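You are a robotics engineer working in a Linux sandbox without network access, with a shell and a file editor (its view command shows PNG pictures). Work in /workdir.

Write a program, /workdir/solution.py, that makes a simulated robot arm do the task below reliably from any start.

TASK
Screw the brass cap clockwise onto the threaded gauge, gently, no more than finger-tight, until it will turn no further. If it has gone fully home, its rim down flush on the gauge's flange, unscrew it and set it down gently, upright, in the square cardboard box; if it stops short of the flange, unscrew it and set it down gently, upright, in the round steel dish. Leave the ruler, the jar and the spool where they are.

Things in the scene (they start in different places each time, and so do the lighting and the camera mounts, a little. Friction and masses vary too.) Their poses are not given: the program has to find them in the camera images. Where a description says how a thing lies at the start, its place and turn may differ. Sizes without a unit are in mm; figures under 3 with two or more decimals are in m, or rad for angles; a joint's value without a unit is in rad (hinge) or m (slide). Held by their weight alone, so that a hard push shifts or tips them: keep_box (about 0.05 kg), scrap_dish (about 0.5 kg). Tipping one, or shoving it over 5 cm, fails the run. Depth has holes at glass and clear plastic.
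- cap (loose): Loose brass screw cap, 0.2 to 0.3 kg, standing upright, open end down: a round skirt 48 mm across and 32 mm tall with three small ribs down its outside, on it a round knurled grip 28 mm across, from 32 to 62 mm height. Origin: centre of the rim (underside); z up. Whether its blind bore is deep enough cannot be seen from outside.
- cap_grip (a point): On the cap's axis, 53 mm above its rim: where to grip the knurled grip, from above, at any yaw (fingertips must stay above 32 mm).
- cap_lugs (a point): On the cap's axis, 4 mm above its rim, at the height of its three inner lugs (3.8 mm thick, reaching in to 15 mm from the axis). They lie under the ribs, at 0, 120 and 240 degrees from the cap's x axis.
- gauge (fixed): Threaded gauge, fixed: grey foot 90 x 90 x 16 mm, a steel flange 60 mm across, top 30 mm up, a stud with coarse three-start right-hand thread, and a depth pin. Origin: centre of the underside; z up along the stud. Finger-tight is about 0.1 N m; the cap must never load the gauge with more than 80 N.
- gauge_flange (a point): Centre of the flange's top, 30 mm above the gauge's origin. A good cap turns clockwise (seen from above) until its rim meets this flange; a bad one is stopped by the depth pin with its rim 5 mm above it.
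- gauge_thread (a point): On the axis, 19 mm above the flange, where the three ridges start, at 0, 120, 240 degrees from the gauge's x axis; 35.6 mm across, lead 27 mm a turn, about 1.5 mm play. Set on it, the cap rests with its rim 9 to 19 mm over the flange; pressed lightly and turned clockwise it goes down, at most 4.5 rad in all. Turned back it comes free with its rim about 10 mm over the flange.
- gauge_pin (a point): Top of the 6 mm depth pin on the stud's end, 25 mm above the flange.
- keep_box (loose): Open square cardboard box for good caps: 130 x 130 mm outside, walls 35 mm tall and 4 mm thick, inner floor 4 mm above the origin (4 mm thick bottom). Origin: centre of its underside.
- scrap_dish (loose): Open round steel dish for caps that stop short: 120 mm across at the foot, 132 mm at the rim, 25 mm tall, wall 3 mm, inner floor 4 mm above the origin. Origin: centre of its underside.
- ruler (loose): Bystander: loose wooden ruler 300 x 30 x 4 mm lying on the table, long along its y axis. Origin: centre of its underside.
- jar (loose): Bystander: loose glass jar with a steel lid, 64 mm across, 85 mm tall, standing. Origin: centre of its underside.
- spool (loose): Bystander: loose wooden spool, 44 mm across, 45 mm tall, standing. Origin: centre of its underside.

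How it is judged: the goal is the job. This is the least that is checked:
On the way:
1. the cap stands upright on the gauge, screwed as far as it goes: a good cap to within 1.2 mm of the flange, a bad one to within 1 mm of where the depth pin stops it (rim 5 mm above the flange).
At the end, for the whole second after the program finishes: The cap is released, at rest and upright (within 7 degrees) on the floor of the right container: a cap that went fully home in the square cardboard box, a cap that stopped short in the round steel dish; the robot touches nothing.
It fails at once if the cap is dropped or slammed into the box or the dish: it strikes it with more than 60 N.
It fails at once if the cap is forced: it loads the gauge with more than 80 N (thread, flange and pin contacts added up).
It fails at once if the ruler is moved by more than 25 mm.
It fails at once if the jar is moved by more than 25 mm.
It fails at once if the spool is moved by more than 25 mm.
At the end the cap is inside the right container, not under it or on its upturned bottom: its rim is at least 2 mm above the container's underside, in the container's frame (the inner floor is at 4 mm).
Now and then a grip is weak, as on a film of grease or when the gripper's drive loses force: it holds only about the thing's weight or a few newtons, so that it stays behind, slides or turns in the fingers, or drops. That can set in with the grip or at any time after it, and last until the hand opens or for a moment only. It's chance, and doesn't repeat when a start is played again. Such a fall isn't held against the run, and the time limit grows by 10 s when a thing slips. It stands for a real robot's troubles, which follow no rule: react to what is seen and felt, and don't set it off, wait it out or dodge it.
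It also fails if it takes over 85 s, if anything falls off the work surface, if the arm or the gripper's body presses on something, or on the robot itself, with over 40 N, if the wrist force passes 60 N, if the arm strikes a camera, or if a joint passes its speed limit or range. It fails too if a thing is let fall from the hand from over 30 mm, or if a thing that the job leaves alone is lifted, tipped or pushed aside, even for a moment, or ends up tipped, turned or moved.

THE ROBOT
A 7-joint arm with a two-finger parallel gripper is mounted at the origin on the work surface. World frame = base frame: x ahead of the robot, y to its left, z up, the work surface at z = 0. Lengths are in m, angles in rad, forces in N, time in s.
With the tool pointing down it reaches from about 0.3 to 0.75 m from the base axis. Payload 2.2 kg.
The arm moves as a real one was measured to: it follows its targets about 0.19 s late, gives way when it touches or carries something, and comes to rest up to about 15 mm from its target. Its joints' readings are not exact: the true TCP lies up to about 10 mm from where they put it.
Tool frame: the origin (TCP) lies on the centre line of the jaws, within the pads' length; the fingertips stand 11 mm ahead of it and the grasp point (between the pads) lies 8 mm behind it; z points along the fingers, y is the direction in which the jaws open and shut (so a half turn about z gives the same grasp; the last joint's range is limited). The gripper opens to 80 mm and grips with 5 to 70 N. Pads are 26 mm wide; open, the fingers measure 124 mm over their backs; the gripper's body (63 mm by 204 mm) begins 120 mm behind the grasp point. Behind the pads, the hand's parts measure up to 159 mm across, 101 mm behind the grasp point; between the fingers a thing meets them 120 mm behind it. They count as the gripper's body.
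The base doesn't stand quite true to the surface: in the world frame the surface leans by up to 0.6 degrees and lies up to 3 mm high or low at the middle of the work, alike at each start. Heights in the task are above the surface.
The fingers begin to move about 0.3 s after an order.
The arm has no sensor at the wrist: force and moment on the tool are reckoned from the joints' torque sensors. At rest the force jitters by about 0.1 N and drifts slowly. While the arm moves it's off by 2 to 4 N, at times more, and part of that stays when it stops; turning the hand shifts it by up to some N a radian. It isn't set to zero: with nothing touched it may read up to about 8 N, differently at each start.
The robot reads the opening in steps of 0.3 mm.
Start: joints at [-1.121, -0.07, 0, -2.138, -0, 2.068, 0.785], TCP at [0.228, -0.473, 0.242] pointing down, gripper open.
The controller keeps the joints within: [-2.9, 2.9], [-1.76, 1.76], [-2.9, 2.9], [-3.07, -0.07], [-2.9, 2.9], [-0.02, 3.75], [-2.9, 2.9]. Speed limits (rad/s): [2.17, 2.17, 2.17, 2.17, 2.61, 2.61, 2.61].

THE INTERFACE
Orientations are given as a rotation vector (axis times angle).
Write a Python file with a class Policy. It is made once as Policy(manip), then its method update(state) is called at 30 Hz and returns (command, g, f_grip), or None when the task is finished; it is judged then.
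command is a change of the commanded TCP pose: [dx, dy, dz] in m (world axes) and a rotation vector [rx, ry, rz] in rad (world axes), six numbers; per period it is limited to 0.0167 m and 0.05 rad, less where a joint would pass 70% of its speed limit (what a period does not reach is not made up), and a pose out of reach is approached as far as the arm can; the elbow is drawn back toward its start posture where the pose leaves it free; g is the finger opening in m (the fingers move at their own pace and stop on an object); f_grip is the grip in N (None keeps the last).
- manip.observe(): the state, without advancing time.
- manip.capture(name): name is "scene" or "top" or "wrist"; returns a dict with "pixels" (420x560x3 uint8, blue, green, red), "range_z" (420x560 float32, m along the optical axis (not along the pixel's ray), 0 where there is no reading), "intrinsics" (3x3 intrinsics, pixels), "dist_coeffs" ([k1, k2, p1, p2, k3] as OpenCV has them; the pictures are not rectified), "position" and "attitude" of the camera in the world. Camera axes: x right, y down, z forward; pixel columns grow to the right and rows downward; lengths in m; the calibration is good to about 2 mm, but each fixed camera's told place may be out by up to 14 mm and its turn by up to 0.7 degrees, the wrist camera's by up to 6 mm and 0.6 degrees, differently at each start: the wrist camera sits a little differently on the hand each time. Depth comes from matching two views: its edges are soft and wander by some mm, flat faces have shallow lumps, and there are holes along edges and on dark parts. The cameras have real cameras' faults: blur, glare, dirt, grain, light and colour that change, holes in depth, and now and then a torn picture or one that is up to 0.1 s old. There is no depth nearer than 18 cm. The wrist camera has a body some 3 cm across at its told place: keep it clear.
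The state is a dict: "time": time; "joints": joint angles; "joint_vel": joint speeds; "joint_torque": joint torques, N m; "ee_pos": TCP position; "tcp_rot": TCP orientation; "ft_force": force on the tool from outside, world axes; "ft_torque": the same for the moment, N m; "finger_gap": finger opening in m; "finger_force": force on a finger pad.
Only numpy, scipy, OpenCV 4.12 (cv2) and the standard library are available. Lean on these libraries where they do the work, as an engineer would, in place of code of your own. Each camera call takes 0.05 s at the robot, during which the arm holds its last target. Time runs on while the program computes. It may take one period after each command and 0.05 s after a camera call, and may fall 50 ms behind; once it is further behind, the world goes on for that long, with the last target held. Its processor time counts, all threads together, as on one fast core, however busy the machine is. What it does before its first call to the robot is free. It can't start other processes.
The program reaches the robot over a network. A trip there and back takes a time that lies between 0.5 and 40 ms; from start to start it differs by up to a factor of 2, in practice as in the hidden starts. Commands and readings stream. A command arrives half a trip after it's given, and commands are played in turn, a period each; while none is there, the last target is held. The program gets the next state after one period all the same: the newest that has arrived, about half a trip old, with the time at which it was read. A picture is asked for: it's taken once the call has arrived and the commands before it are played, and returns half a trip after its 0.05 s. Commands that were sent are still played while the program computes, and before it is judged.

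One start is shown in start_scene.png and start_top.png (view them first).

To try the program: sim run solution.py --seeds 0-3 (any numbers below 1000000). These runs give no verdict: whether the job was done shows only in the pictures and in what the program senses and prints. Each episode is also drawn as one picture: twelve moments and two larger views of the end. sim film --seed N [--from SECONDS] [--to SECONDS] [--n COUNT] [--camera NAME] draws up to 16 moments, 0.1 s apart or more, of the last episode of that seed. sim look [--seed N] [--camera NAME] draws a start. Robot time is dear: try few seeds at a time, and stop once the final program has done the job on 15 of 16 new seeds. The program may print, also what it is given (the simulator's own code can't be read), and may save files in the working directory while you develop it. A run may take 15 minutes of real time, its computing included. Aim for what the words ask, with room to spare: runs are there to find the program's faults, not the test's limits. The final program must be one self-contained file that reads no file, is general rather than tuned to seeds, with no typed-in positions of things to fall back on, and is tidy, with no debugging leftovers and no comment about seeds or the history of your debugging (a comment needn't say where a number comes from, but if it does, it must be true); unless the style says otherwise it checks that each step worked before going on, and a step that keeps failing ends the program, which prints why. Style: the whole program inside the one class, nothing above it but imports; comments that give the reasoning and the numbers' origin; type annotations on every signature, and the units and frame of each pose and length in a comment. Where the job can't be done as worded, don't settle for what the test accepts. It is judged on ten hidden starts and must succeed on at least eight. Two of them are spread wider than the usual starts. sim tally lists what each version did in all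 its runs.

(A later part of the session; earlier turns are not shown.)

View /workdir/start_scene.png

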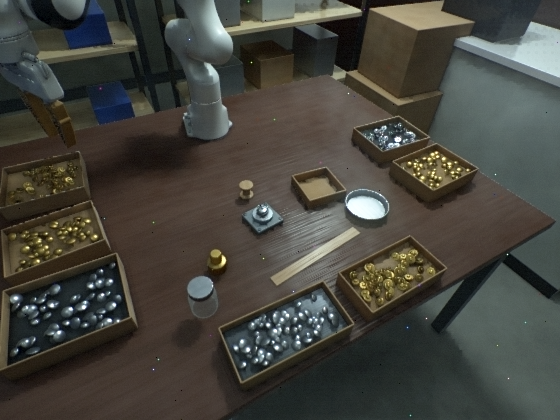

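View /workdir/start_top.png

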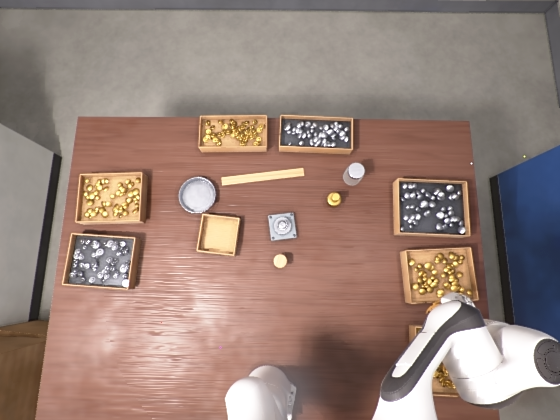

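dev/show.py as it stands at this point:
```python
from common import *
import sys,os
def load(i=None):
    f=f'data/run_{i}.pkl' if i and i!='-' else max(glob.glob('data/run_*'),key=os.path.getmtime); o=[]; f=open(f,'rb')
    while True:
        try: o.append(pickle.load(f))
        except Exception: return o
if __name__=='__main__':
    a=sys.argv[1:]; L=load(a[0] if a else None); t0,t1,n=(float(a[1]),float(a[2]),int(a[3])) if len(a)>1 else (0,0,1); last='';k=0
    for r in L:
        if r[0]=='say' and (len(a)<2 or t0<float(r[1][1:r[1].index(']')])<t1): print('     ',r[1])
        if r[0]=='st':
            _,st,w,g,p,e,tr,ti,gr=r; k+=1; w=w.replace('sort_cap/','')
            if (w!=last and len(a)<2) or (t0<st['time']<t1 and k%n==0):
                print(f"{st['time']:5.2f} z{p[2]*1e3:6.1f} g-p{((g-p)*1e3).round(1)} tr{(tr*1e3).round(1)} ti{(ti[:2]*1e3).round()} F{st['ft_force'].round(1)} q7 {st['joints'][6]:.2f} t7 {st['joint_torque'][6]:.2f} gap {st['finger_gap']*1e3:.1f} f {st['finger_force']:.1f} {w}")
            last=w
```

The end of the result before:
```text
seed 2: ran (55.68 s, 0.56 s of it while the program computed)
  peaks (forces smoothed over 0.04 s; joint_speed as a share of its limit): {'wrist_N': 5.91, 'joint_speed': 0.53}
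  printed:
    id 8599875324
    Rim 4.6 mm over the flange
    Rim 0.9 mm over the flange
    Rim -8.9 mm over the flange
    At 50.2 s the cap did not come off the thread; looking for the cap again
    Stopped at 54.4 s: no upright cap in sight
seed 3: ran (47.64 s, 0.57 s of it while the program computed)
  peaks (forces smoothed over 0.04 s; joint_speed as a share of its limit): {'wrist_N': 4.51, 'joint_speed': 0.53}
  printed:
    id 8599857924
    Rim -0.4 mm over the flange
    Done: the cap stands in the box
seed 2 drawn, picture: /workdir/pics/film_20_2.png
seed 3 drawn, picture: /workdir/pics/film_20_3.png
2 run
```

```bash
cd /workdir; python3 dev/show.py 8599875324; python3 dev/show.py 8599875324 21 45 5; sim film --seed 2 --from 25 --to 52 --n 16 --camera wrist
```

View /workdir/pics/film_20_2.png

```text
      [0.0] match cap [0.9775 0.9461 0.7467] 0.004
      [0.0] match gauge [0.9805 0.7981 0.6788] 0.0002
      [0.0] match box [0.8141 0.369  0.3492] 0.0006
      [0.0] match dish [0.8118 0.4107 0.3951] -0.0002
 0.00 z 242.5 g-p[ 0.2  0.1 -0. ] tr[ 0.  0. -0.] ti[1. 0.] F[-0.2 -0.4 -4.6] q7 0.79 t7 0.02 gap 80.6 f 0.0 find_cap/travel/glide
 3.44 z 136.7 g-p[14.1 -5.2 -1.7] tr[ 0.1  0.1 -0. ] ti[-13.  15.] F[ 0.8 -0.1 -4.8] q7 0.87 t7 -0.06 gap 48.2 f 0.0 find_cap/look
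      [5.4] match cap [0.9764 0.6182 0.    ] 0.0052
      [5.4] circle [ 0.6406 -0.2148  0.001 ] [-0.0076  0.0224  0.9997] 0.0624
      [5.6] match cap [0.9742 0.619  0.    ] 0.0049
      [5.6] circle [ 0.6403 -0.2151  0.0009] [-0.0076  0.0224  0.9997] 0.0624
 5.67 z 132.2 g-p[3.5 2.4 2.8] tr[0.4 0.3 0.3] ti[24.  1.] F[ 2.3  1.4 -1.1] q7 0.84 t7 -0.27 gap 48.2 f 0.0 find_cap/calibrate/calibrate/glide
 8.84 z 128.3 g-p[-0.5 -1.1 -0. ] tr[-4.2 -4.3  5. ] ti[-8. -6.] F[-2.3 -2.3 -4.7] q7 -2.35 t7 -0.20 gap 48.2 f 0.0 find_cap/calibrate/calibrate/look
      [10.8] match cap [0.9762 0.     0.    ] 0.0054
      [10.8] circle [ 0.6507 -0.2147  0.0009] [-0.0121  0.0161  0.9998] 0.0623
      [10.9] match cap [0.9734 0.     0.    ] 0.0056
      [10.9] circle [ 0.6502 -0.2145  0.0008] [-0.0121  0.0161  0.9998] 0.0623
      [11.1] match cap [0.9735 0.     0.    ] 0.0049
      [11.1] circle [ 0.6508 -0.2141  0.0008] [-0.0119  0.0161  0.9998] 0.0622
      [11.2] match cap [0.9755 0.     0.    ] 0.0056
      [11.2] circle [ 0.6508 -0.2143  0.0008] [-0.0119  0.0162  0.9998] 0.0623
      [11.3] mount [ 0.0046 -0.0005  0.    ] [ 0.0035  0.0014 -0.    ] [ 0.6456 -0.2151  0.0008]
11.29 z 128.5 g-p[ 2.8  6.6 -0.6] tr[-4.  -3.8  5. ] ti[ 26. -14.] F[-4.  -2.1 -4.4] q7 -2.46 t7 -0.15 gap 48.2 f 0.0 grasp/glide
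11.79 z 115.1 g-p[  9.    3.2 -22.1] tr[-3.5 -2.7  4.9] ti[ 26. -10.] F[-2.2 -2.1 -2.2] q7 -2.47 t7 -0.29 gap 48.2 f 0.0 grasp/settle
13.09 z  93.3 g-p[ 1.8 -0.2 -0.3] tr[10.8 -1.4 -0.8] ti[ 6. -4.] F[-3.9 -2.5 -4.3] q7 -2.49 t7 -0.18 gap 48.2 f 0.0 grasp/glide
14.12 z  57.6 g-p[-1.5  0.1 -4.5] tr[11.1 -1.3 -0.9] ti[ 3. -6.] F[-3.3 -0.8 -5.5] q7 -2.50 t7 -0.17 gap 48.2 f 0.0 grasp/settle
16.49 z  53.0 g-p[ 0.  -0.4  0.1] tr[-1.9  2.2  5.3] ti[ 3. -5.] F[-2.4 -0.3 -5. ] q7 -2.51 t7 -0.23 gap 48.2 f 0.0 grasp/close
17.09 z  53.1 g-p[ 0.4 -0.4 -0.1] tr[-0.8  2.   5.3] ti[ 2. -5.] F[-3.2 -1.1 -5.1] q7 -2.51 t7 -0.18 gap 25.5 f 20.3 grasp/close/wait
      [17.3] hold [-0.0007 -0.      0.0516] 0.0326
17.29 z   1.5 g-p[ 0.6 -0.3  0.4] tr[-0.4  1.6  5.2] ti[ 2. -5.] F[-3.2 -0.8 -5.3] q7 -2.51 t7 -0.17 gap 25.5 f 20.0 seat/find/travel/glide
18.07 z  47.8 g-p[-2.1  2.5 28. ] tr[-0.2  1.6  5.3] ti[9. 9.] F[-3.4 -1.7 -6.5] q7 -2.51 t7 -0.17 gap 25.5 f 20.0 seat/find/travel/settle
18.37 z  73.1 g-p[-0.2  1.7  2.7] tr[-0.3  1.9  5.1] ti[10. 13.] F[-3.7  0.5 -5.9] q7 -2.51 t7 -0.11 gap 25.5 f 20.0 seat/find/travel/glide
      [19.3] hold [-0.0007 -0.      0.0522] 0.1032
19.30 z  72.3 g-p[14.5 10.5  1.4] tr[-0.3  2.   5.1] ti[-9. 14.] F[-3.2 -0.6 -7.3] q7 -2.52 t7 0.37 gap 25.5 f 20.0 seat/find/look
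      [19.8] match gauge [0.9869 0.2276 0.225 ] 0.001
      [19.8] circle [ 6.315e-01 -9.330e-02  6.000e-04] [-0.0133  0.0166  0.9998] 0.03
      [19.9] match gauge [0.9871 0.226  0.2228] 0.001
      [19.9] circle [ 6.315e-01 -9.320e-02  6.000e-04] [-0.0133  0.0166  0.9998] 0.03
20.04 z  71.1 g-p[ 6.  -5.6  2.7] tr[0.2 1.5 5.3] ti[-10.  14.] F[-3.6 -1.  -9.2] q7 -2.52 t7 0.17 gap 25.5 f 20.0 seat/glide
20.68 z  66.4 g-p[-25.7  -1.6   9.2] tr[0.9 0.6 5.8] ti[ -3. -13.] F[-2.6 -1.2 -8.4] q7 -2.52 t7 0.01 gap 25.5 f 20.0 seat/settle
      [21.2] hold [-0.0007 -0.      0.0518] 0.1033
21.18 z  72.2 g-p[ 0.1 -0.6  3.4] tr[1.7 0.2 8.1] ti[  1. -14.] F[-3.2 -0.  -8.4] q7 -2.52 t7 0.04 gap 25.5 f 20.0 seat/lower
25.92 z  47.3 g-p[-1.4  0.1 -6. ] tr[10.6  1.9  5.7] ti[ 6. -7.] F[-3.9 -2.8 -4.2] q7 -2.52 t7 0.04 gap 25.5 f 20.0 grade/screw_down/wait
      [26.3] hold [-0.0007 -0.      0.0512] 0.0789
26.32 z  47.8 g-p[-2.3  0.3 -6. ] tr[10.5  2.   5.7] ti[ 7. -4.] F[-3.2 -2.8 -4.4] q7 -2.52 t7 0.02 gap 26.5 f 5.0 grade/screw_down
30.62 z  37.8 g-p[-1.1  0.2 -6. ] tr[3.9 1.3 5.7] ti[3. 1.] F[-1.3 -1.1 -5. ] q7 1.70 t7 0.52 gap 26.5 f 5.0 grade/screw_down/wait
      [31.1] hold [-0.0007 -0.      0.0536] 0.0666
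      [31.1] hold [-0.0007 -0.      0.0534] 0.0667
      [31.1] hold [-0.0007 -0.      0.0536] 0.0666
31.12 z  88.9 g-p[0. 0. 0.] tr[3.9 1.3 5.7] ti[2. 1.] F[-0.7 -3.  -1.1] q7 1.95 t7 0.68 gap 26.5 f 5.1 grade/regrip/open
31.91 z  87.5 g-p[ 0.1 -3.9  1.3] tr[3.9 1.  5.8] ti[-16.   1.] F[-0.  -1.3 -5.3] q7 1.97 t7 0.51 gap 45.7 f 0.0 grade/regrip/glide
33.08 z  87.8 g-p[-1.1  0.5 -0.6] tr[ 4.7 -3.4  6.7] ti[-5. -1.] F[ 0.5  0.6 -3.4] q7 1.04 t7 -0.23 gap 48.2 f 0.0 grade/regrip/settle
34.58 z  86.1 g-p[-0.5  0.5  1.1] tr[-2.5 -2.5  3.4] ti[-5.  0.] F[-0.3 -0.2 -5.5] q7 0.91 t7 -0.40 gap 48.2 f 0.0 grade/regrip/close
35.17 z  86.9 g-p[-0.7 -1.   0.3] tr[-3.6 -2.5  5.4] ti[-5.  2.] F[-0.6 -0.9 -6.9] q7 0.91 t7 -0.34 gap 26.5 f 5.0 grade/regrip/close/wait
35.38 z  34.8 g-p[-0.8 -1.2  0.3] tr[-4.1 -3.2  5.6] ti[-5.  2.] F[ 0.1 -0.3 -6.3] q7 0.91 t7 -0.36 gap 26.5 f 5.0 grade/screw_down/wait
      [35.8] hold [0.     0.     0.0518] 0.0662
35.77 z  35.1 g-p[-0.8 -1.2  0. ] tr[-4.2 -3.3  5.6] ti[-4.  4.] F[ 1.1 -0.2 -6.6] q7 0.91 t7 -0.34 gap 26.5 f 5.0 grade/screw_down
37.38 z  35.5 g-p[ 0.7  0.2 -6. ] tr[-1.9 -7.4  5.6] ti[5. 9.] F[ 2.6  2.3 -6.3] q7 2.26 t7 0.50 gap 26.5 f 5.0 grade/screw_down/wait
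      [37.9] hold [0.     0.     0.0556] 0.0629
      [37.9] hold [0.     0.     0.0551] 0.0633
      [37.9] hold [0.     0.     0.0558] 0.0626
37.88 z  87.3 g-p[0. 0. 0.] tr[-1.9 -7.4  5.6] ti[8. 9.] F[ 0.4 -0.9 -3.1] q7 2.50 t7 0.68 gap 26.5 f 5.0 grade/regrip/open
38.67 z  86.9 g-p[1.2 6.7 0.3] tr[-1.9 -7.   5.7] ti[3. 9.] F[-0.7 -1.5 -4.2] q7 2.50 t7 0.40 gap 45.7 f 0.0 grade/regrip/glide
39.47 z  84.6 g-p[ 1.5 -0.9 -1.1] tr[ 2.1 -3.9  7.2] ti[-6.  6.] F[-0.1 -3.  -6.6] q7 1.94 t7 -0.01 gap 48.2 f 0.0 grade/regrip/settle
40.03 z  85.8 g-p[ 0.1 -0.  -2.3] tr[ 2.6 -3.8  4.4] ti[-6.  9.] F[-1.5 -2.  -6.1] q7 1.77 t7 -0.30 gap 48.2 f 0.0 grade/regrip/close
40.63 z  86.0 g-p[-0.6 -0.3 -2.6] tr[ 2.9 -4.1  0.4] ti[-6. 10.] F[-1.1 -0.8 -6.4] q7 1.77 t7 -0.35 gap 26.5 f 4.9 grade/regrip/close/wait
40.83 z  33.8 g-p[-1.1 -0.8 -2.4] tr[ 2.5 -4.4 -0.8] ti[-6. 10.] F[-1.4 -1.2 -4.9] q7 1.77 t7 -0.36 gap 26.5 f 5.0 grade/screw_down/wait
      [41.2] hold [0.     0.     0.0494] 0.0677
41.23 z  36.4 g-p[-1.1 -0.8 -2.6] tr[ 2.4 -4.4 -0.8] ti[-6. 10.] F[-1.6 -1.1 -4.2] q7 1.77 t7 -0.36 gap 26.5 f 5.0 grade/screw_down
42.11 z  34.6 g-p[ 0.6  4.9 -5.9] tr[ 1.5 -3.5 -0.8] ti[13.  4.] F[-1.9 -0.1 -0.4] q7 2.35 t7 0.54 gap 26.5 f 5.0 grade/screw_down/wait
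      [42.6] hold [0.     0.     0.0614] 0.0531
      [42.6] hold [0.     0.     0.0615] 0.053
      [42.6] hold [0.    0.    0.061] 0.0535
42.61 z  22.2 g-p[ 2.1  5.2 -0.1] tr[ 1.5 -3.5 -0.8] ti[11. -1.] F[-0.5 -2.   1.8] q7 2.58 t7 0.69 gap 26.5 f 5.0 unscrew/wait
43.13 z  22.4 g-p[2.5 4.9 0.5] tr[ 1.6 -3.3 -0.8] ti[10. -2.] F[-0.4 -2.1 -1.3] q7 2.58 t7 0.70 gap 25.5 f 20.0 unscrew
50.17 z  93.8 g-p[0. 0. 0.] tr[ 7.3 -0.3 -0.8] ti[  7. -14.] F[-4.4 -0.7 -7.3] q7 -2.49 t7 -0.16 gap 25.5 f 20.0 let_go/open
50.73 z  92.5 g-p[-4.4  2.9  1.7] tr[ 6.2  0.3 -0.7] ti[11.  6.] F[-3.  -2.  -6.4] q7 -2.50 t7 -0.19 gap 45.0 f 0.3 let_go/glide
51.40 z 131.3 g-p[-8.3  2.6 27.1] tr[ 5.4  0.7 -0.4] ti[10. 28.] F[-2.9 -2.2 -6. ] q7 -2.52 t7 -0.17 gap 48.2 f 0.0 find_cap/travel/glide
51.80 z 149.2 g-p[ -5.7   1.3 -13.6] tr[ 3.3  1.2 -0.5] ti[12. 25.] F[-3.7 -1.8 -4.2] q7 -2.53 t7 -0.12 gap 48.2 f 0.0 find_cap/look
      [53.8] match cap [0.8205 0.0507 0.    ] 0.0439
      [53.8] circle None
      [53.9] match cap [0.8035 0.1422 0.0502] 0.0444
      [53.9] circle None
      [54.0] match cap [0.8367 0.0066 0.    ] 0.0428
      [54.0] circle None
      [54.1] match cap [0.8093 0.1999 0.0536] 0.0443
      [54.1] circle None
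      [54.2] match cap [0.8218 0.1351 0.0566] 0.0438
      [54.2] circle None
54.36 z 134.2 g-p[1.  0.9 1.4] tr[ 3.3  1.2 -0.5] ti[8. 0.] F[-1.8 -0.9 -3.2] q7 -2.54 t7 -0.26 gap 48.2 f 0.0 
21.11 z  71.8 g-p[-0.1 -0.7  3.8] tr[1.4 0.4 7.5] ti[  1. -15.] F[-2.9  0.2 -8.7] q7 -2.52 t7 0.02 gap 25.5 f 20.0 seat/settle
      [21.2] hold [-0.0007 -0.      0.0518] 0.1033
21.35 z  72.4 g-p[-0.2 -0.1  1.9] tr[1.8 0.2 8.8] ti[  2. -12.] F[-3.1 -0.1 -8.7] q7 -2.52 t7 0.02 gap 25.5 f 20.0 seat/lower
21.52 z  72.6 g-p[-0.4  0.3 -0.3] tr[1.8 0.3 9.5] ti[  2. -11.] F[-3.2 -0.1 -8.8] q7 -2.52 t7 0.01 gap 25.5 f 20.0 seat/lower
21.68 z  72.1 g-p[-0.2  0.5 -1.8] tr[1.7 0.5 9.7] ti[  2. -11.] F[-3.  -0.2 -8.1] q7 -2.52 t7 0.00 gap 25.5 f 20.0 seat/lower
21.85 z  71.0 g-p[ 0.3  0.6 -2.7] tr[1.8 0.9 9.6] ti[  2. -10.] F[-3.2 -1.  -8.3] q7 -2.52 t7 -0.00 gap 25.5 f 20.0 seat/lower
22.02 z  69.7 g-p[ 0.9  0.4 -3.3] tr[2.  1.4 9.3] ti[  2. -10.] F[-2.5 -2.3 -8.1] q7 -2.52 t7 -0.05 gap 25.5 f 20.0 seat/lower
22.18 z  68.3 g-p[ 1.5  0.3 -3.9] tr[2.4 1.7 8.8] ti[  2. -10.] F[-2.9 -1.2 -7.6] q7 -2.52 t7 -0.02 gap 25.5 f 20.0 seat/lower
22.35 z  67.0 g-p[ 2.1  0.1 -4.6] tr[3.1 1.8 8.2] ti[ 2. -9.] F[-2.6 -1.5 -7.4] q7 -2.52 t7 -0.02 gap 25.5 f 20.0 seat/lower
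22.52 z  65.6 g-p[ 2.6 -0.2 -4.1] tr[3.8 1.8 7.1] ti[ 2. -9.] F[-2.9 -2.5 -7.8] q7 -2.52 t7 0.02 gap 25.5 f 20.0 seat/lower
22.68 z  64.6 g-p[ 2.9 -0.3 -3.5] tr[4.8 1.6 5.7] ti[ 2. -8.] F[-3.4 -2.8 -7.7] q7 -2.52 t7 0.02 gap 25.5 f 20.0 seat/lower
22.85 z  63.5 g-p[ 2.7 -0.2 -3. ] tr[6.  1.4 4.7] ti[ 3. -8.] F[-3.4 -2.7 -7.5] q7 -2.52 t7 0.04 gap 25.5 f 20.0 seat/lower
23.02 z  61.6 g-p[ 2.4 -0.  -1.6] tr[7.  1.3 4.2] ti[ 3. -8.] F[-3.4 -2.2 -6.6] q7 -2.52 t7 0.03 gap 25.5 f 20.0 seat/lower
23.18 z  59.8 g-p[ 2.3  0.1 -0.3] tr[8.2 1.3 4.2] ti[ 3. -8.] F[-3.9 -2.3 -6.2] q7 -2.52 t7 0.08 gap 25.5 f 20.0 seat/lower
23.35 z  58.8 g-p[2.1 0.1 0.3] tr[9.5 1.4 4.4] ti[ 4. -8.] F[-4.4 -2.  -6.1] q7 -2.52 t7 0.12 gap 25.5 f 20.0 seat/lower
23.52 z  58.2 g-p[ 2.  -0.1  0.4] tr[10.6  1.4  5.1] ti[ 4. -8.] F[-4.8 -2.4 -5.7] q7 -2.52 t7 0.14 gap 25.5 f 20.0 seat/lower
23.68 z  57.9 g-p[ 1.9 -0.3  0.1] tr[11.8  1.2  5.7] ti[ 4. -8.] F[-4.6 -2.3 -5.8] q7 -2.52 t7 0.14 gap 25.5 f 20.0 seat/lower
23.85 z  57.9 g-p[ 1.9 -0.2 -0.3] tr[12.9  1.   5.9] ti[ 4. -8.] F[-4.7 -2.6 -5.6] q7 -2.52 t7 0.15 gap 25.5 f 20.0 seat/lower
24.02 z  57.8 g-p[ 1.6 -0.  -0.7] tr[13.7  0.9  5.9] ti[ 5. -8.] F[-4.6 -1.9 -5.6] q7 -2.52 t7 0.13 gap 25.5 f 20.0 seat/lower
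24.18 z  57.4 g-p[ 0.7  0.2 -1.5] tr[14.1  1.   5.7] ti[ 5. -8.] F[-4.2 -1.6 -5.4] q7 -2.52 t7 0.10 gap 25.5 f 20.0 seat/lower
24.35 z  56.6 g-p[ 0.1  0.2 -2.4] tr[14.2  1.2  5.7] ti[ 5. -8.] F[-4.2 -2.4 -5.2] q7 -2.52 t7 0.10 gap 25.5 f 20.0 seat/lower
24.52 z  55.0 g-p[-0.1  0.1 -2.4] tr[14.1  1.3  5.7] ti[ 5. -8.] F[-4.1 -2.1 -5.8] q7 -2.52 t7 0.10 gap 25.5 f 20.0 seat/lower
24.68 z  53.1 g-p[-0.3 -0.1 -2.3] tr[14.   1.3  5.7] ti[ 5. -8.] F[-3.5 -2.7 -5.3] q7 -2.52 t7 0.05 gap 25.5 f 20.0 seat/lower
24.85 z  51.5 g-p[-0.5 -0.1 -2.3] tr[13.6  1.3  5.7] ti[ 5. -8.] F[-4.1 -3.2 -5.2] q7 -2.52 t7 0.08 gap 25.5 f 20.0 seat/lower
25.02 z  50.0 g-p[-0.6  0.  -2.4] tr[13.1  1.2  5.7] ti[ 5. -8.] F[-3.6 -3.3 -5.4] q7 -2.52 t7 0.04 gap 25.5 f 20.0 seat/lower
25.18 z  48.5 g-p[-0.8  0.2 -2.6] tr[12.5  1.4  5.7] ti[ 6. -8.] F[-3.2 -2.8 -6.3] q7 -2.52 t7 0.02 gap 25.5 f 20.0 seat/lower
25.35 z  47.4 g-p[-1.   0.2 -3.2] tr[12.   1.6  5.7] ti[ 6. -8.] F[-3.8 -2.6 -5.8] q7 -2.52 t7 0.03 gap 25.5 f 20.0 seat/lower
25.52 z  47.4 g-p[-1.   0.2 -4.8] tr[11.1  1.8  5.7] ti[ 6. -8.] F[-3.9 -2.7 -5.6] q7 -2.52 t7 0.06 gap 25.5 f 20.0 seat/lower
25.68 z  47.3 g-p[-1.2  0.1 -6. ] tr[10.6  1.9  5.7] ti[ 6. -7.] F[-4.2 -2.7 -4.8] q7 -2.52 t7 0.06 gap 25.5 f 20.0 seat/lower
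25.85 z  47.3 g-p[-1.4  0.1 -6. ] tr[10.6  1.9  5.7] ti[ 6. -7.] F[-4.1 -2.6 -4.1] q7 -2.52 t7 0.05 gap 25.5 f 20.0 seat/lower
26.02 z  47.2 g-p[-1.9  0.3 -6. ] tr[10.6  1.9  5.7] ti[ 6. -5.] F[-3.3 -2.5 -4.1] q7 -2.52 t7 0.01 gap 26.5 f 5.0 grade/screw_down/wait
26.18 z  47.2 g-p[-2.3  0.3 -5.9] tr[10.6  1.9  5.7] ti[ 6. -4.] F[-3.4 -2.8 -4.3] q7 -2.52 t7 0.01 gap 26.5 f 5.0 grade/screw_down/wait
      [26.3] hold [-0.0007 -0.      0.0512] 0.0789
26.43 z  47.8 g-p[-2.3  0.3 -6. ] tr[10.4  2.   5.7] ti[ 7. -4.] F[-3.5 -2.8 -4.4] q7 -2.52 t7 0.01 gap 26.5 f 5.0 grade/screw_down
26.59 z  47.7 g-p[-2.4  0.2 -6. ] tr[9.7 2.1 5.7] ti[ 4. -4.] F[-4.1 -3.7 -4.8] q7 -2.50 t7 0.87 gap 26.5 f 5.0 grade/screw_down
26.76 z  47.2 g-p[-2.4  1.  -6. ] tr[9.1 2.2 5.7] ti[ 2. -4.] F[-4.8 -4.4 -5.2] q7 -2.38 t7 0.69 gap 26.5 f 5.0 grade/screw_down
26.93 z  46.5 g-p[-2.5  0.5 -6. ] tr[8.5 2.4 5.7] ti[ 2. -4.] F[-4.7 -2.2 -4.4] q7 -2.22 t7 0.62 gap 26.5 f 5.0 grade/screw_down
27.09 z  45.7 g-p[-2.6  0.4 -6. ] tr[8.  2.5 5.7] ti[ 3. -4.] F[-5.2 -2.  -6. ] q7 -2.05 t7 0.62 gap 26.5 f 5.0 grade/screw_down
27.26 z  45.0 g-p[-2.5  0.8 -6. ] tr[7.3 2.7 5.7] ti[ 4. -4.] F[-5.3 -1.2 -5.1] q7 -1.87 t7 0.57 gap 26.5 f 5.0 grade/screw_down
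27.43 z  44.2 g-p[-2.1  0.8 -6. ] tr[7.  3.  5.7] ti[ 4. -4.] F[-5.1 -1.7 -4.8] q7 -1.70 t7 0.49 gap 26.5 f 5.0 grade/screw_down
27.59 z  43.6 g-p[-1.6  0.2 -6. ] tr[6.7 3.1 5.7] ti[ 3. -4.] F[-5.  -0.7 -5.1] q7 -1.52 t7 0.47 gap 26.5 f 5.0 grade/screw_down
27.76 z  42.9 g-p[-1.4 -0.2 -6. ] tr[6.2 3.1 5.7] ti[ 3. -4.] F[-3.8  1.7 -4.7] q7 -1.35 t7 0.56 gap 26.5 f 5.0 grade/screw_down
27.93 z  42.1 g-p[-1.2 -0.4 -6. ] tr[5.8 3.  5.7] ti[ 3. -3.] F[-4.2  0.8 -5.9] q7 -1.17 t7 0.44 gap 26.5 f 5.0 grade/screw_down
28.09 z  41.3 g-p[-1.1 -0.4 -6. ] tr[5.4 2.9 5.7] ti[ 4. -3.] F[-2.5  2.3 -7.1] q7 -1.00 t7 0.49 gap 26.5 f 5.0 grade/screw_down
28.26 z  40.5 g-p[-0.7 -0.3 -6. ] tr[5.2 2.7 5.7] ti[ 4. -3.] F[-3.3  0.8 -5.6] q7 -0.82 t7 0.34 gap 26.5 f 5.0 grade/screw_down
28.43 z  39.7 g-p[-0.4 -0.2 -6. ] tr[5.1 2.6 5.7] ti[ 4. -3.] F[-1.9  1.4 -5.7] q7 -0.64 t7 0.36 gap 26.5 f 5.0 grade/screw_down
28.59 z  39.0 g-p[-0.3 -0.1 -6. ] tr[5.  2.6 5.7] ti[ 4. -3.] F[-1.1  1.4 -6.4] q7 -0.47 t7 0.39 gap 26.5 f 5.0 grade/screw_down
28.76 z  38.1 g-p[-0.1 -0.  -6. ] tr[5.  2.6 5.7] ti[ 4. -3.] F[-1.   1.7 -5.2] q7 -0.29 t7 0.36 gap 26.5 f 5.0 grade/screw_down
28.93 z  37.4 g-p[ 0.1  0.1 -6. ] tr[5.  2.6 5.7] ti[ 4. -4.] F[-1.   3.3 -5.6] q7 -0.11 t7 0.41 gap 26.5 f 5.0 grade/screw_down
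29.09 z  37.0 g-p[ 0.2  0.  -6. ] tr[5.  2.7 5.7] ti[ 4. -3.] F[-1.3  0.9 -6.1] q7 0.06 t7 0.29 gap 26.5 f 5.0 grade/screw_down
29.26 z  37.0 g-p[ 0.1  0.  -6. ] tr[5.1 2.7 5.7] ti[ 4. -3.] F[-2.2  1.2 -4.9] q7 0.24 t7 0.22 gap 26.5 f 5.0 grade/screw_down
29.43 z  36.9 g-p[ 0.1 -0.1 -6. ] tr[5.1 2.7 5.7] ti[ 4. -3.] F[-2.3  1.6 -4. ] q7 0.42 t7 0.21 gap 26.5 f 5.0 grade/screw_down
29.59 z  36.8 g-p[-0.  -0.5 -6. ] tr[5.1 2.6 5.7] ti[ 4. -2.] F[-1.5  1.9 -4.1] q7 0.60 t7 0.33 gap 26.5 f 5.0 grade/screw_down
29.76 z  36.8 g-p[-0.1 -1.  -6. ] tr[5.1 2.5 5.7] ti[ 3. -2.] F[-2.1  0.6 -4.8] q7 0.77 t7 0.35 gap 26.5 f 5.0 grade/screw_down
29.93 z  37.0 g-p[-0.3 -1.1 -6. ] tr[5.  2.1 5.7] ti[ 3. -1.] F[-1.4 -0.3 -5.2] q7 0.95 t7 0.40 gap 26.5 f 5.0 grade/screw_down
30.09 z  37.2 g-p[-0.6 -1.  -6. ] tr[4.9 1.7 5.7] ti[ 3. -1.] F[ 0.3  0.3 -5.5] q7 1.13 t7 0.50 gap 26.5 f 5.0 grade/screw_down
30.26 z  37.4 g-p[-0.8 -0.7 -6. ] tr[4.6 1.4 5.7] ti[3. 0.] F[ 0.1  0.6 -4.1] q7 1.31 t7 0.46 gap 26.5 f 5.0 grade/screw_down
30.43 z  37.6 g-p[-1.  -0.4 -6. ] tr[4.3 1.3 5.7] ti[3. 1.] F[ 0.2  0.  -4.4] q7 1.49 t7 0.49 gap 26.5 f 5.0 grade/screw_down
30.59 z  37.8 g-p[-1.1  0.1 -6. ] tr[3.9 1.3 5.7] ti[3. 1.] F[-0.4 -0.6 -4.9] q7 1.67 t7 0.51 gap 26.5 f 5.0 grade/screw_down
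30.76 z  38.0 g-p[-1.   0.6 -6.2] tr[3.9 1.3 5.7] ti[3. 1.] F[ 0.3 -0.4 -4.7] q7 1.84 t7 0.26 gap 26.5 f 5.0 grade/screw_down/wait
30.93 z  38.0 g-p[-1.   0.6 -6.2] tr[3.9 1.3 5.7] ti[4. 1.] F[-0.8 -3.  -3.9] q7 1.92 t7 0.61 gap 26.5 f 5.0 grade/screw_down/wait
31.09 z  37.7 g-p[-0.8  0.7 -5.9] tr[3.9 1.3 5.7] ti[3. 1.] F[-0.7 -2.8 -1.7] q7 1.94 t7 0.65 gap 26.5 f 5.0 grade/screw_down/wait
      [31.1] hold [-0.0007 -0.      0.0536] 0.0666
      [31.1] hold [-0.0007 -0.      0.0534] 0.0667
      [31.1] hold [-0.0007 -0.      0.0536] 0.0666
31.48 z  88.8 g-p[ 0. -0.  0.] tr[3.9 1.3 5.7] ti[-7.  2.] F[-0.4 -2.9 -3.1] q7 1.95 t7 0.68 gap 26.5 f 5.0 grade/regrip/open
31.64 z  88.9 g-p[-0.  -0.3 -0.1] tr[3.9 1.3 5.7] ti[-10.   3.] F[-0.7 -3.1 -4. ] q7 1.95 t7 0.67 gap 26.9 f 5.0 grade/regrip/open
31.81 z  88.3 g-p[-0.  -2.4  0.6] tr[3.9 1.3 5.7] ti[-15.   2.] F[ 0.6 -1.7 -5.2] q7 1.96 t7 0.52 gap 36.6 f 0.0 grade/regrip/open
31.98 z  87.2 g-p[ 0.3 -4.4  1.6] tr[4.  0.5 6. ] ti[-16.  -0.] F[-0.2 -1.7 -5.5] q7 1.97 t7 0.53 gap 47.5 f 0.0 grade/regrip/glide
32.14 z  87.1 g-p[ 0.4 -4.2  1.5] tr[ 4.3 -1.2  6.7] ti[-13.  -2.] F[-0.1 -1.6 -5.5] q7 1.98 t7 -0.11 gap 47.8 f 0.0 grade/regrip/glide
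32.31 z  87.6 g-p[ 0.3 -3.4  0.7] tr[ 4.7 -2.5  7.2] ti[-6. -3.] F[ 0.7 -1.7 -5.7] q7 1.93 t7 -0.38 gap 48.2 f 0.0 grade/regrip/glide
32.48 z  87.9 g-p[ 0.1 -2.3  0.1] tr[ 5.  -3.5  7.4] ti[-4. -3.] F[-2.9 -1.9 -4.2] q7 1.76 t7 -0.30 gap 48.2 f 0.0 grade/regrip/glide
32.64 z  88.0 g-p[-0.1 -0.3 -0.4] tr[ 5.1 -4.   7.4] ti[-4. -3.] F[-0.5 -0.8 -5. ] q7 1.56 t7 -0.30 gap 48.2 f 0.0 grade/regrip/glide
32.81 z  88.0 g-p[-0.5  0.9 -0.7] tr[ 5.  -3.9  7.3] ti[-4. -3.] F[ 0.5 -0.3 -5.2] q7 1.35 t7 -0.28 gap 48.2 f 0.0 grade/regrip/glide
32.98 z  87.9 g-p[-0.8  0.8 -0.7] tr[ 4.9 -3.5  6.9] ti[-5. -2.] F[-0.8  0.6 -4.2] q7 1.14 t7 -0.32 gap 48.2 f 0.0 grade/regrip/glide
33.14 z  87.8 g-p[-1.2  0.2 -0.6] tr[ 4.6 -3.4  6.5] ti[-5. -1.] F[-1.3  0.2 -5.2] q7 0.99 t7 -0.36 gap 48.2 f 0.0 grade/regrip/settle
33.31 z  87.7 g-p[-1.4  0.  -0.6] tr[ 4.  -3.3  6.1] ti[-6. -0.] F[-1.5 -0.5 -4.4] q7 0.93 t7 -0.44 gap 48.2 f 0.0 grade/regrip/settle
33.48 z  87.7 g-p[-1.5 -0.4 -0.6] tr[ 3.  -3.4  5.6] ti[-5. -0.] F[-1.6 -0.1 -5. ] q7 0.92 t7 -0.52 gap 48.2 f 0.0 grade/regrip/settle
33.64 z  87.8 g-p[-1.6 -0.5 -0.6] tr[ 2.  -3.7  5.1] ti[-5.  0.] F[-1.5  0.2 -4.9] q7 0.91 t7 -0.54 gap 48.2 f 0.0 grade/regrip/settle
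33.81 z  87.8 g-p[-1.6 -0.3 -0.6] tr[ 1.  -4.   4.6] ti[-5.  0.] F[-1.4  0.1 -4.9] q7 0.91 t7 -0.53 gap 48.2 f 0.0 grade/regrip/settle
33.98 z  87.8 g-p[-1.6  0.2 -0.6] tr[-0.1 -4.   4.1] ti[-5.  0.] F[-1.3 -0.6 -5. ] q7 0.91 t7 -0.49 gap 48.2 f 0.0 grade/regrip/settle
34.14 z  87.8 g-p[-1.6  0.6 -0.7] tr[-1.1 -3.9  3.5] ti[-5.  0.] F[-1.  -0.2 -5.2] q7 0.91 t7 -0.47 gap 48.2 f 0.0 grade/regrip/settle
34.31 z  87.5 g-p[-1.4  0.7 -0.4] tr[-2.  -3.3  3.2] ti[-5.  0.] F[-0.6 -0.2 -5.4] q7 0.91 t7 -0.45 gap 48.2 f 0.0 grade/regrip/settle
34.48 z  86.6 g-p[-0.8  0.6  0.6] tr[-2.4 -2.8  3.2] ti[-5.  0.] F[-0.1 -0.5 -5.4] q7 0.91 t7 -0.39 gap 48.2 f 0.0 grade/regrip/settle
34.64 z  85.9 g-p[-0.4  0.4  1.2] tr[-2.5 -2.4  3.6] ti[-5. -0.] F[-0.6 -0.2 -5.4] q7 0.91 t7 -0.42 gap 48.2 f 0.0 grade/regrip/close
34.81 z  85.8 g-p[-0.3  0.1  1.4] tr[-2.8 -2.3  4.3] ti[-5. -0.] F[-0.5 -0.5 -5.5] q7 0.91 t7 -0.40 gap 48.2 f 0.0 grade/regrip/close
34.98 z  86.0 g-p[-0.4 -0.1  1.1] tr[-3.  -2.3  5.2] ti[-5.  0.] F[-0.8 -0.5 -5.5] q7 0.91 t7 -0.42 gap 44.0 f 0.0 grade/regrip/close
35.14 z  86.7 g-p[-0.6 -0.3  0.4] tr[-3.5 -2.4  5.4] ti[-5.  1.] F[-0.4  1.8 -6. ] q7 0.91 t7 -0.39 gap 28.3 f 1.8 grade/regrip/close
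35.31 z  86.8 g-p[-0.7 -1.   0.3] tr[-4.  -3.   5.6] ti[-5.  2.] F[-0.1 -0.3 -6.1] q7 0.91 t7 -0.38 gap 26.5 f 5.0 grade/regrip/close/wait
35.48 z  34.8 g-p[-0.8 -1.3  0.3] tr[-4.1 -3.2  5.6] ti[-5.  2.] F[ 0.  -0.3 -6.4] q7 0.91 t7 -0.37 gap 26.5 f 5.0 grade/screw_down/wait
35.64 z  34.9 g-p[-0.8 -1.3  0.3] tr[-4.1 -3.2  5.6] ti[-5.  3.] F[ 0.7 -0.3 -6.6] q7 0.91 t7 -0.35 gap 26.5 f 5.0 grade/screw_down/wait
      [35.8] hold [0.     0.     0.0518] 0.0662
35.88 z  35.0 g-p[-0.8 -1.3 -0.2] tr[-4.2 -3.4  5.6] ti[-4.  4.] F[ 1.1 -0.3 -6.7] q7 0.91 t7 -0.35 gap 26.5 f 5.0 grade/screw_down
36.05 z  35.0 g-p[-0.8 -1.2 -1.5] tr[-4.6 -3.8  5.6] ti[-4.  4.] F[ 0.7  0.6 -6.4] q7 0.93 t7 0.67 gap 26.5 f 5.0 grade/screw_down
36.22 z  34.9 g-p[ 0.5 -1.2 -2.8] tr[-4.6 -4.2  5.6] ti[-4.  3.] F[-0.7  2.9 -4.7] q7 1.05 t7 0.47 gap 26.5 f 5.0 grade/screw_down
36.38 z  34.9 g-p[ 2.1 -2.  -4.1] tr[-4.4 -4.5  5.6] ti[2. 1.] F[-2.9  3.5 -3.4] q7 1.22 t7 0.35 gap 26.5 f 5.0 grade/screw_down
36.55 z  34.8 g-p[ 2.6 -2.8 -5.3] tr[-4.  -4.9  5.6] ti[ 5. -0.] F[ 0.6  1.9 -4. ] q7 1.39 t7 0.59 gap 26.5 f 5.0 grade/screw_down
36.72 z  34.7 g-p[ 2.8 -3.4 -5.9] tr[-3.4 -5.5  5.6] ti[ 4. -0.] F[ 2.7  2.6 -3.2] q7 1.56 t7 0.66 gap 26.5 f 5.0 grade/screw_down
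36.88 z  34.7 g-p[ 2.6 -3.1 -5.9] tr[-2.7 -6.1  5.6] ti[4. 2.] F[ 2.5  2.2 -5.1] q7 1.74 t7 0.63 gap 26.5 f 5.0 grade/screw_down
37.05 z  35.0 g-p[ 2.1 -3.2 -5.9] tr[-2.3 -6.8  5.6] ti[2. 4.] F[ 2.4  2.6 -5.3] q7 1.91 t7 0.59 gap 26.5 f 5.0 grade/screw_down
37.22 z  35.3 g-p[ 1.1 -2.1 -6. ] tr[-2.1 -7.3  5.6] ti[3. 7.] F[ 2.7  3.1 -6.7] q7 2.09 t7 0.49 gap 26.5 f 5.0 grade/screw_down
37.38 z  35.5 g-p[ 0.7  0.2 -6. ] tr[-1.9 -7.4  5.6] ti[5. 9.] F[ 2.6  2.3 -6.3] q7 2.26 t7 0.50 gap 26.5 f 5.0 grade/screw_down/wait
37.55 z  35.5 g-p[ 1.   2.6 -6. ] tr[-1.9 -7.4  5.6] ti[7. 9.] F[-0.3  0.9 -4.3] q7 2.42 t7 0.40 gap 26.5 f 5.0 grade/screw_down/wait
37.72 z  35.5 g-p[ 1.1  3.1 -6. ] tr[-1.9 -7.4  5.6] ti[8. 9.] F[ 0.3 -0.6 -3.5] q7 2.48 t7 0.61 gap 26.5 f 5.0 grade/screw_down/wait
      [37.9] hold [0.     0.     0.0556] 0.0629
      [37.9] hold [0.     0.     0.0551] 0.0633
      [37.9] hold [0.     0.     0.0558] 0.0626
37.88 z  87.3 g-p[0. 0. 0.] tr[-1.9 -7.4  5.6] ti[8. 9.] F[ 0.4 -0.9 -3.1] q7 2.50 t7 0.68 gap 26.5 f 5.0 grade/regrip/open
38.27 z  87.2 g-p[0.1 0.5 0. ] tr[-1.9 -7.4  5.6] ti[8. 9.] F[-0.2  0.2 -3. ] q7 2.50 t7 0.65 gap 26.5 f 5.0 grade/regrip/open
38.43 z  87.2 g-p[0.1 0.6 0.1] tr[-1.9 -7.4  5.6] ti[6. 9.] F[-0.4 -0.1 -2.3] q7 2.50 t7 0.67 gap 26.9 f 4.0 grade/regrip/open
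38.60 z  87.0 g-p[0.9 4.9 0.3] tr[-1.9 -7.4  5.6] ti[4. 9.] F[-1.  -1.7 -3.6] q7 2.50 t7 0.43 gap 39.8 f 0.0 grade/regrip/open
38.77 z  86.7 g-p[1.6 7.9 0.3] tr[-1.6 -5.5  5.8] ti[1. 9.] F[-0.9 -1.1 -3.5] q7 2.50 t7 0.42 gap 47.8 f 0.0 grade/regrip/glide
38.93 z  86.1 g-p[ 1.7  5.8 -0.1] tr[-0.6 -3.2  6.3] ti[-3.  9.] F[-0.9 -2.  -4.1] q7 2.50 t7 -0.42 gap 48.2 f 0.0 grade/regrip/glide
39.10 z  85.1 g-p[ 1.8  0.7 -0.1] tr[ 0.4 -2.5  6.6] ti[-4.  7.] F[-1.2 -2.2 -5.9] q7 2.38 t7 -0.22 gap 48.2 f 0.0 grade/regrip/glide
39.27 z  84.2 g-p[ 2.1 -1.4 -0.3] tr[ 1.2 -3.1  7.1] ti[-5.  5.] F[-1.8 -3.3 -5.5] q7 2.19 t7 -0.09 gap 48.2 f 0.0 grade/regrip/glide
39.43 z  84.5 g-p[ 1.7 -1.  -1. ] tr[ 2.  -3.9  7.2] ti[-6.  6.] F[-0.6 -3.6 -5. ] q7 1.98 t7 0.00 gap 48.2 f 0.0 grade/regrip/glide
39.60 z  85.2 g-p[ 0.8 -0.  -1.8] tr[ 2.3 -4.1  6.9] ti[-7.  8.] F[-0.6 -2.4 -5.9] q7 1.83 t7 -0.04 gap 48.2 f 0.0 grade/regrip/settle
39.77 z  85.7 g-p[ 0.3  0.7 -2.3] tr[ 2.4 -4.   6.2] ti[-6.  9.] F[-0.8 -2.5 -5.8] q7 1.78 t7 -0.22 gap 48.2 f 0.0 grade/regrip/settle
39.93 z  85.8 g-p[ 0.2  0.2 -2.3] tr[ 2.6 -3.8  5.2] ti[-6.  9.] F[-1.4 -1.4 -6.2] q7 1.77 t7 -0.34 gap 48.2 f 0.0 grade/regrip/settle
40.10 z  85.8 g-p[ 0.1 -0.1 -2.3] tr[ 2.7 -3.9  3.9] ti[-6.  9.] F[-1.5 -1.8 -5.9] q7 1.77 t7 -0.31 gap 48.2 f 0.0 grade/regrip/close
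40.27 z  85.8 g-p[ 0.1 -0.  -2.3] tr[ 2.7 -3.9  2.7] ti[-6.  9.] F[-1.2 -2.2 -5.9] q7 1.77 t7 -0.29 gap 48.2 f 0.0 grade/regrip/close
40.43 z  85.8 g-p[ 0.1 -0.1 -2.3] tr[ 2.8 -4.   1.4] ti[-6.  9.] F[-1.  -2.  -5.9] q7 1.77 t7 -0.29 gap 44.0 f 0.0 grade/regrip/close
40.60 z  85.6 g-p[-0.  -0.2 -2.1] tr[ 3.  -4.   0.6] ti[-6.  9.] F[ 0.5 -0.8 -4.3] q7 1.77 t7 -0.32 gap 28.3 f 1.4 grade/regrip/close
40.77 z  85.8 g-p[-0.6 -0.5 -2.4] tr[ 2.6 -4.3 -0.5] ti[-6. 10.] F[-1.5 -1.1 -4.9] q7 1.77 t7 -0.34 gap 26.5 f 5.0 grade/regrip/close/wait
40.93 z  33.8 g-p[-1.1 -0.8 -2.3] tr[ 2.5 -4.4 -0.8] ti[-6. 10.] F[-1.3 -1.  -4.5] q7 1.77 t7 -0.36 gap 26.5 f 5.0 grade/screw_down/wait
41.10 z  33.8 g-p[-1.1 -0.8 -2.3] tr[ 2.5 -4.4 -0.8] ti[-6. 10.] F[-1.6 -1.2 -4.5] q7 1.77 t7 -0.36 gap 26.5 f 5.0 grade/screw_down/wait
      [41.2] hold [0.     0.     0.0494] 0.0677
41.34 z  36.4 g-p[-1.1 -0.8 -2.8] tr[ 2.4 -4.5 -0.8] ti[-6. 10.] F[-1.6 -1.2 -4.1] q7 1.77 t7 -0.37 gap 26.5 f 5.0 grade/screw_down
41.51 z  36.4 g-p[-1.1 -0.6 -4.1] tr[ 1.9 -4.7 -0.8] ti[-6. 10.] F[-1.  -0.5 -3.9] q7 1.79 t7 0.68 gap 26.5 f 5.0 grade/screw_down
41.67 z  36.0 g-p[-0.8  0.7 -5.1] tr[ 1.6 -4.7 -0.8] ti[-3.  9.] F[-0.6 -0.1 -3. ] q7 1.91 t7 0.59 gap 26.5 f 5.0 grade/screw_down
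41.84 z  35.5 g-p[-0.4  2.6 -5.9] tr[ 1.5 -4.4 -0.8] ti[6. 7.] F[-1.  -0.6 -2.6] q7 2.07 t7 0.59 gap 26.5 f 5.0 grade/screw_down
42.01 z  35.0 g-p[ 0.1  4.2 -6.1] tr[ 1.5 -3.8 -0.8] ti[12.  5.] F[-1.8 -0.  -1.1] q7 2.25 t7 0.52 gap 26.5 f 5.0 grade/screw_down
42.17 z  34.4 g-p[ 1.1  5.3 -5.7] tr[ 1.5 -3.5 -0.8] ti[12.  2.] F[-2.  -1.1 -0.6] q7 2.42 t7 0.59 gap 26.5 f 5.0 grade/screw_down/wait
42.34 z  34.1 g-p[ 2.   5.4 -5.4] tr[ 1.5 -3.5 -0.8] ti[12. -0.] F[-2.7 -1.8  1.2] q7 2.54 t7 0.61 gap 26.5 f 5.1 grade/screw_down/wait
42.51 z  33.9 g-p[ 2.1  5.  -5.3] tr[ 1.5 -3.5 -0.8] ti[11. -0.] F[-0.6 -1.9  1.4] q7 2.57 t7 0.65 gap 26.5 f 5.0 grade/screw_down/wait
      [42.6] hold [0.     0.     0.0614] 0.0531
      [42.6] hold [0.     0.     0.0615] 0.053
      [42.6] hold [0.    0.    0.061] 0.0535
42.90 z  22.2 g-p[ 2.4  5.1 -0. ] tr[ 1.5 -3.5 -0.8] ti[10. -1.] F[-1.1 -1.8  1.9] q7 2.58 t7 0.69 gap 25.5 f 20.0 unscrew/wait
43.07 z  22.4 g-p[ 2.5  4.9 -0.2] tr[ 1.5 -3.5 -0.8] ti[10. -2.] F[-0.6 -2.1 -1.3] q7 2.58 t7 0.71 gap 25.5 f 20.0 unscrew/wait
43.23 z  22.4 g-p[2.5 4.9 2.5] tr[ 2.  -2.6 -0.8] ti[10. -2.] F[-0.4 -2.5 -1.5] q7 2.58 t7 0.71 gap 25.5 f 20.0 unscrew
43.40 z  22.5 g-p[2.  4.  5.6] tr[ 2.5 -1.9 -0.8] ti[ 5. -2.] F[ 1.  -3.9 -3. ] q7 2.53 t7 -0.36 gap 25.5 f 20.0 unscrew
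43.57 z  22.7 g-p[1.6 3.6 8.8] tr[ 2.8 -1.3 -0.8] ti[-5. -1.] F[ 1.  -3.8 -5.5] q7 2.38 t7 -0.25 gap 25.5 f 20.0 unscrew
43.73 z  22.9 g-p[ 1.5  2.6 11.9] tr[ 3.3 -0.7 -0.8] ti[-10.  -2.] F[ 1.  -3.3 -7.5] q7 2.22 t7 -0.25 gap 25.5 f 20.0 unscrew
43.90 z  23.2 g-p[ 0.8  1.8 12. ] tr[ 3.5 -0.4 -0.8] ti[-10.  -2.] F[  1.4  -4.3 -10. ] q7 2.05 t7 -0.19 gap 25.5 f 20.0 unscrew
44.07 z  23.9 g-p[-0.   1.5 12. ] tr[ 3.6 -0.1 -0.8] ti[-8. -2.] F[  1.8  -4.3 -11.6] q7 1.88 t7 -0.20 gap 25.5 f 20.0 unscrew
44.23 z  24.7 g-p[-0.7  1.1 12. ] tr[ 3.5  0.2 -0.8] ti[-7. -1.] F[  1.   -3.5 -10.8] q7 1.70 t7 -0.28 gap 25.5 f 20.0 unscrew
44.40 z  25.4 g-p[-1.1  1.  12. ] tr[ 3.4  0.5 -0.8] ti[-7. -1.] F[  0.3  -2.9 -10.6] q7 1.53 t7 -0.35 gap 25.5 f 20.0 unscrew
44.57 z  26.3 g-p[-1.7  0.4 12. ] tr[ 3.1  0.6 -0.8] ti[-6. -0.] F[  0.4  -2.1 -10.1] q7 1.36 t7 -0.42 gap 25.5 f 20.0 unscrew
44.73 z  27.0 g-p[-1.9  0.  12. ] tr[ 2.6  0.7 -0.8] ti[-7. -0.] F[  0.7  -1.4 -10. ] q7 1.18 t7 -0.40 gap 25.5 f 20.0 unscrew
44.90 z  27.7 g-p[-2.1 -0.3 12. ] tr[ 2.1  0.6 -0.8] ti[-7.  0.] F[-0.6 -1.3 -8.4] q7 1.00 t7 -0.50 gap 25.5 f 20.0 unscrew
picture: /workdir/pics/part_1_2.png
```

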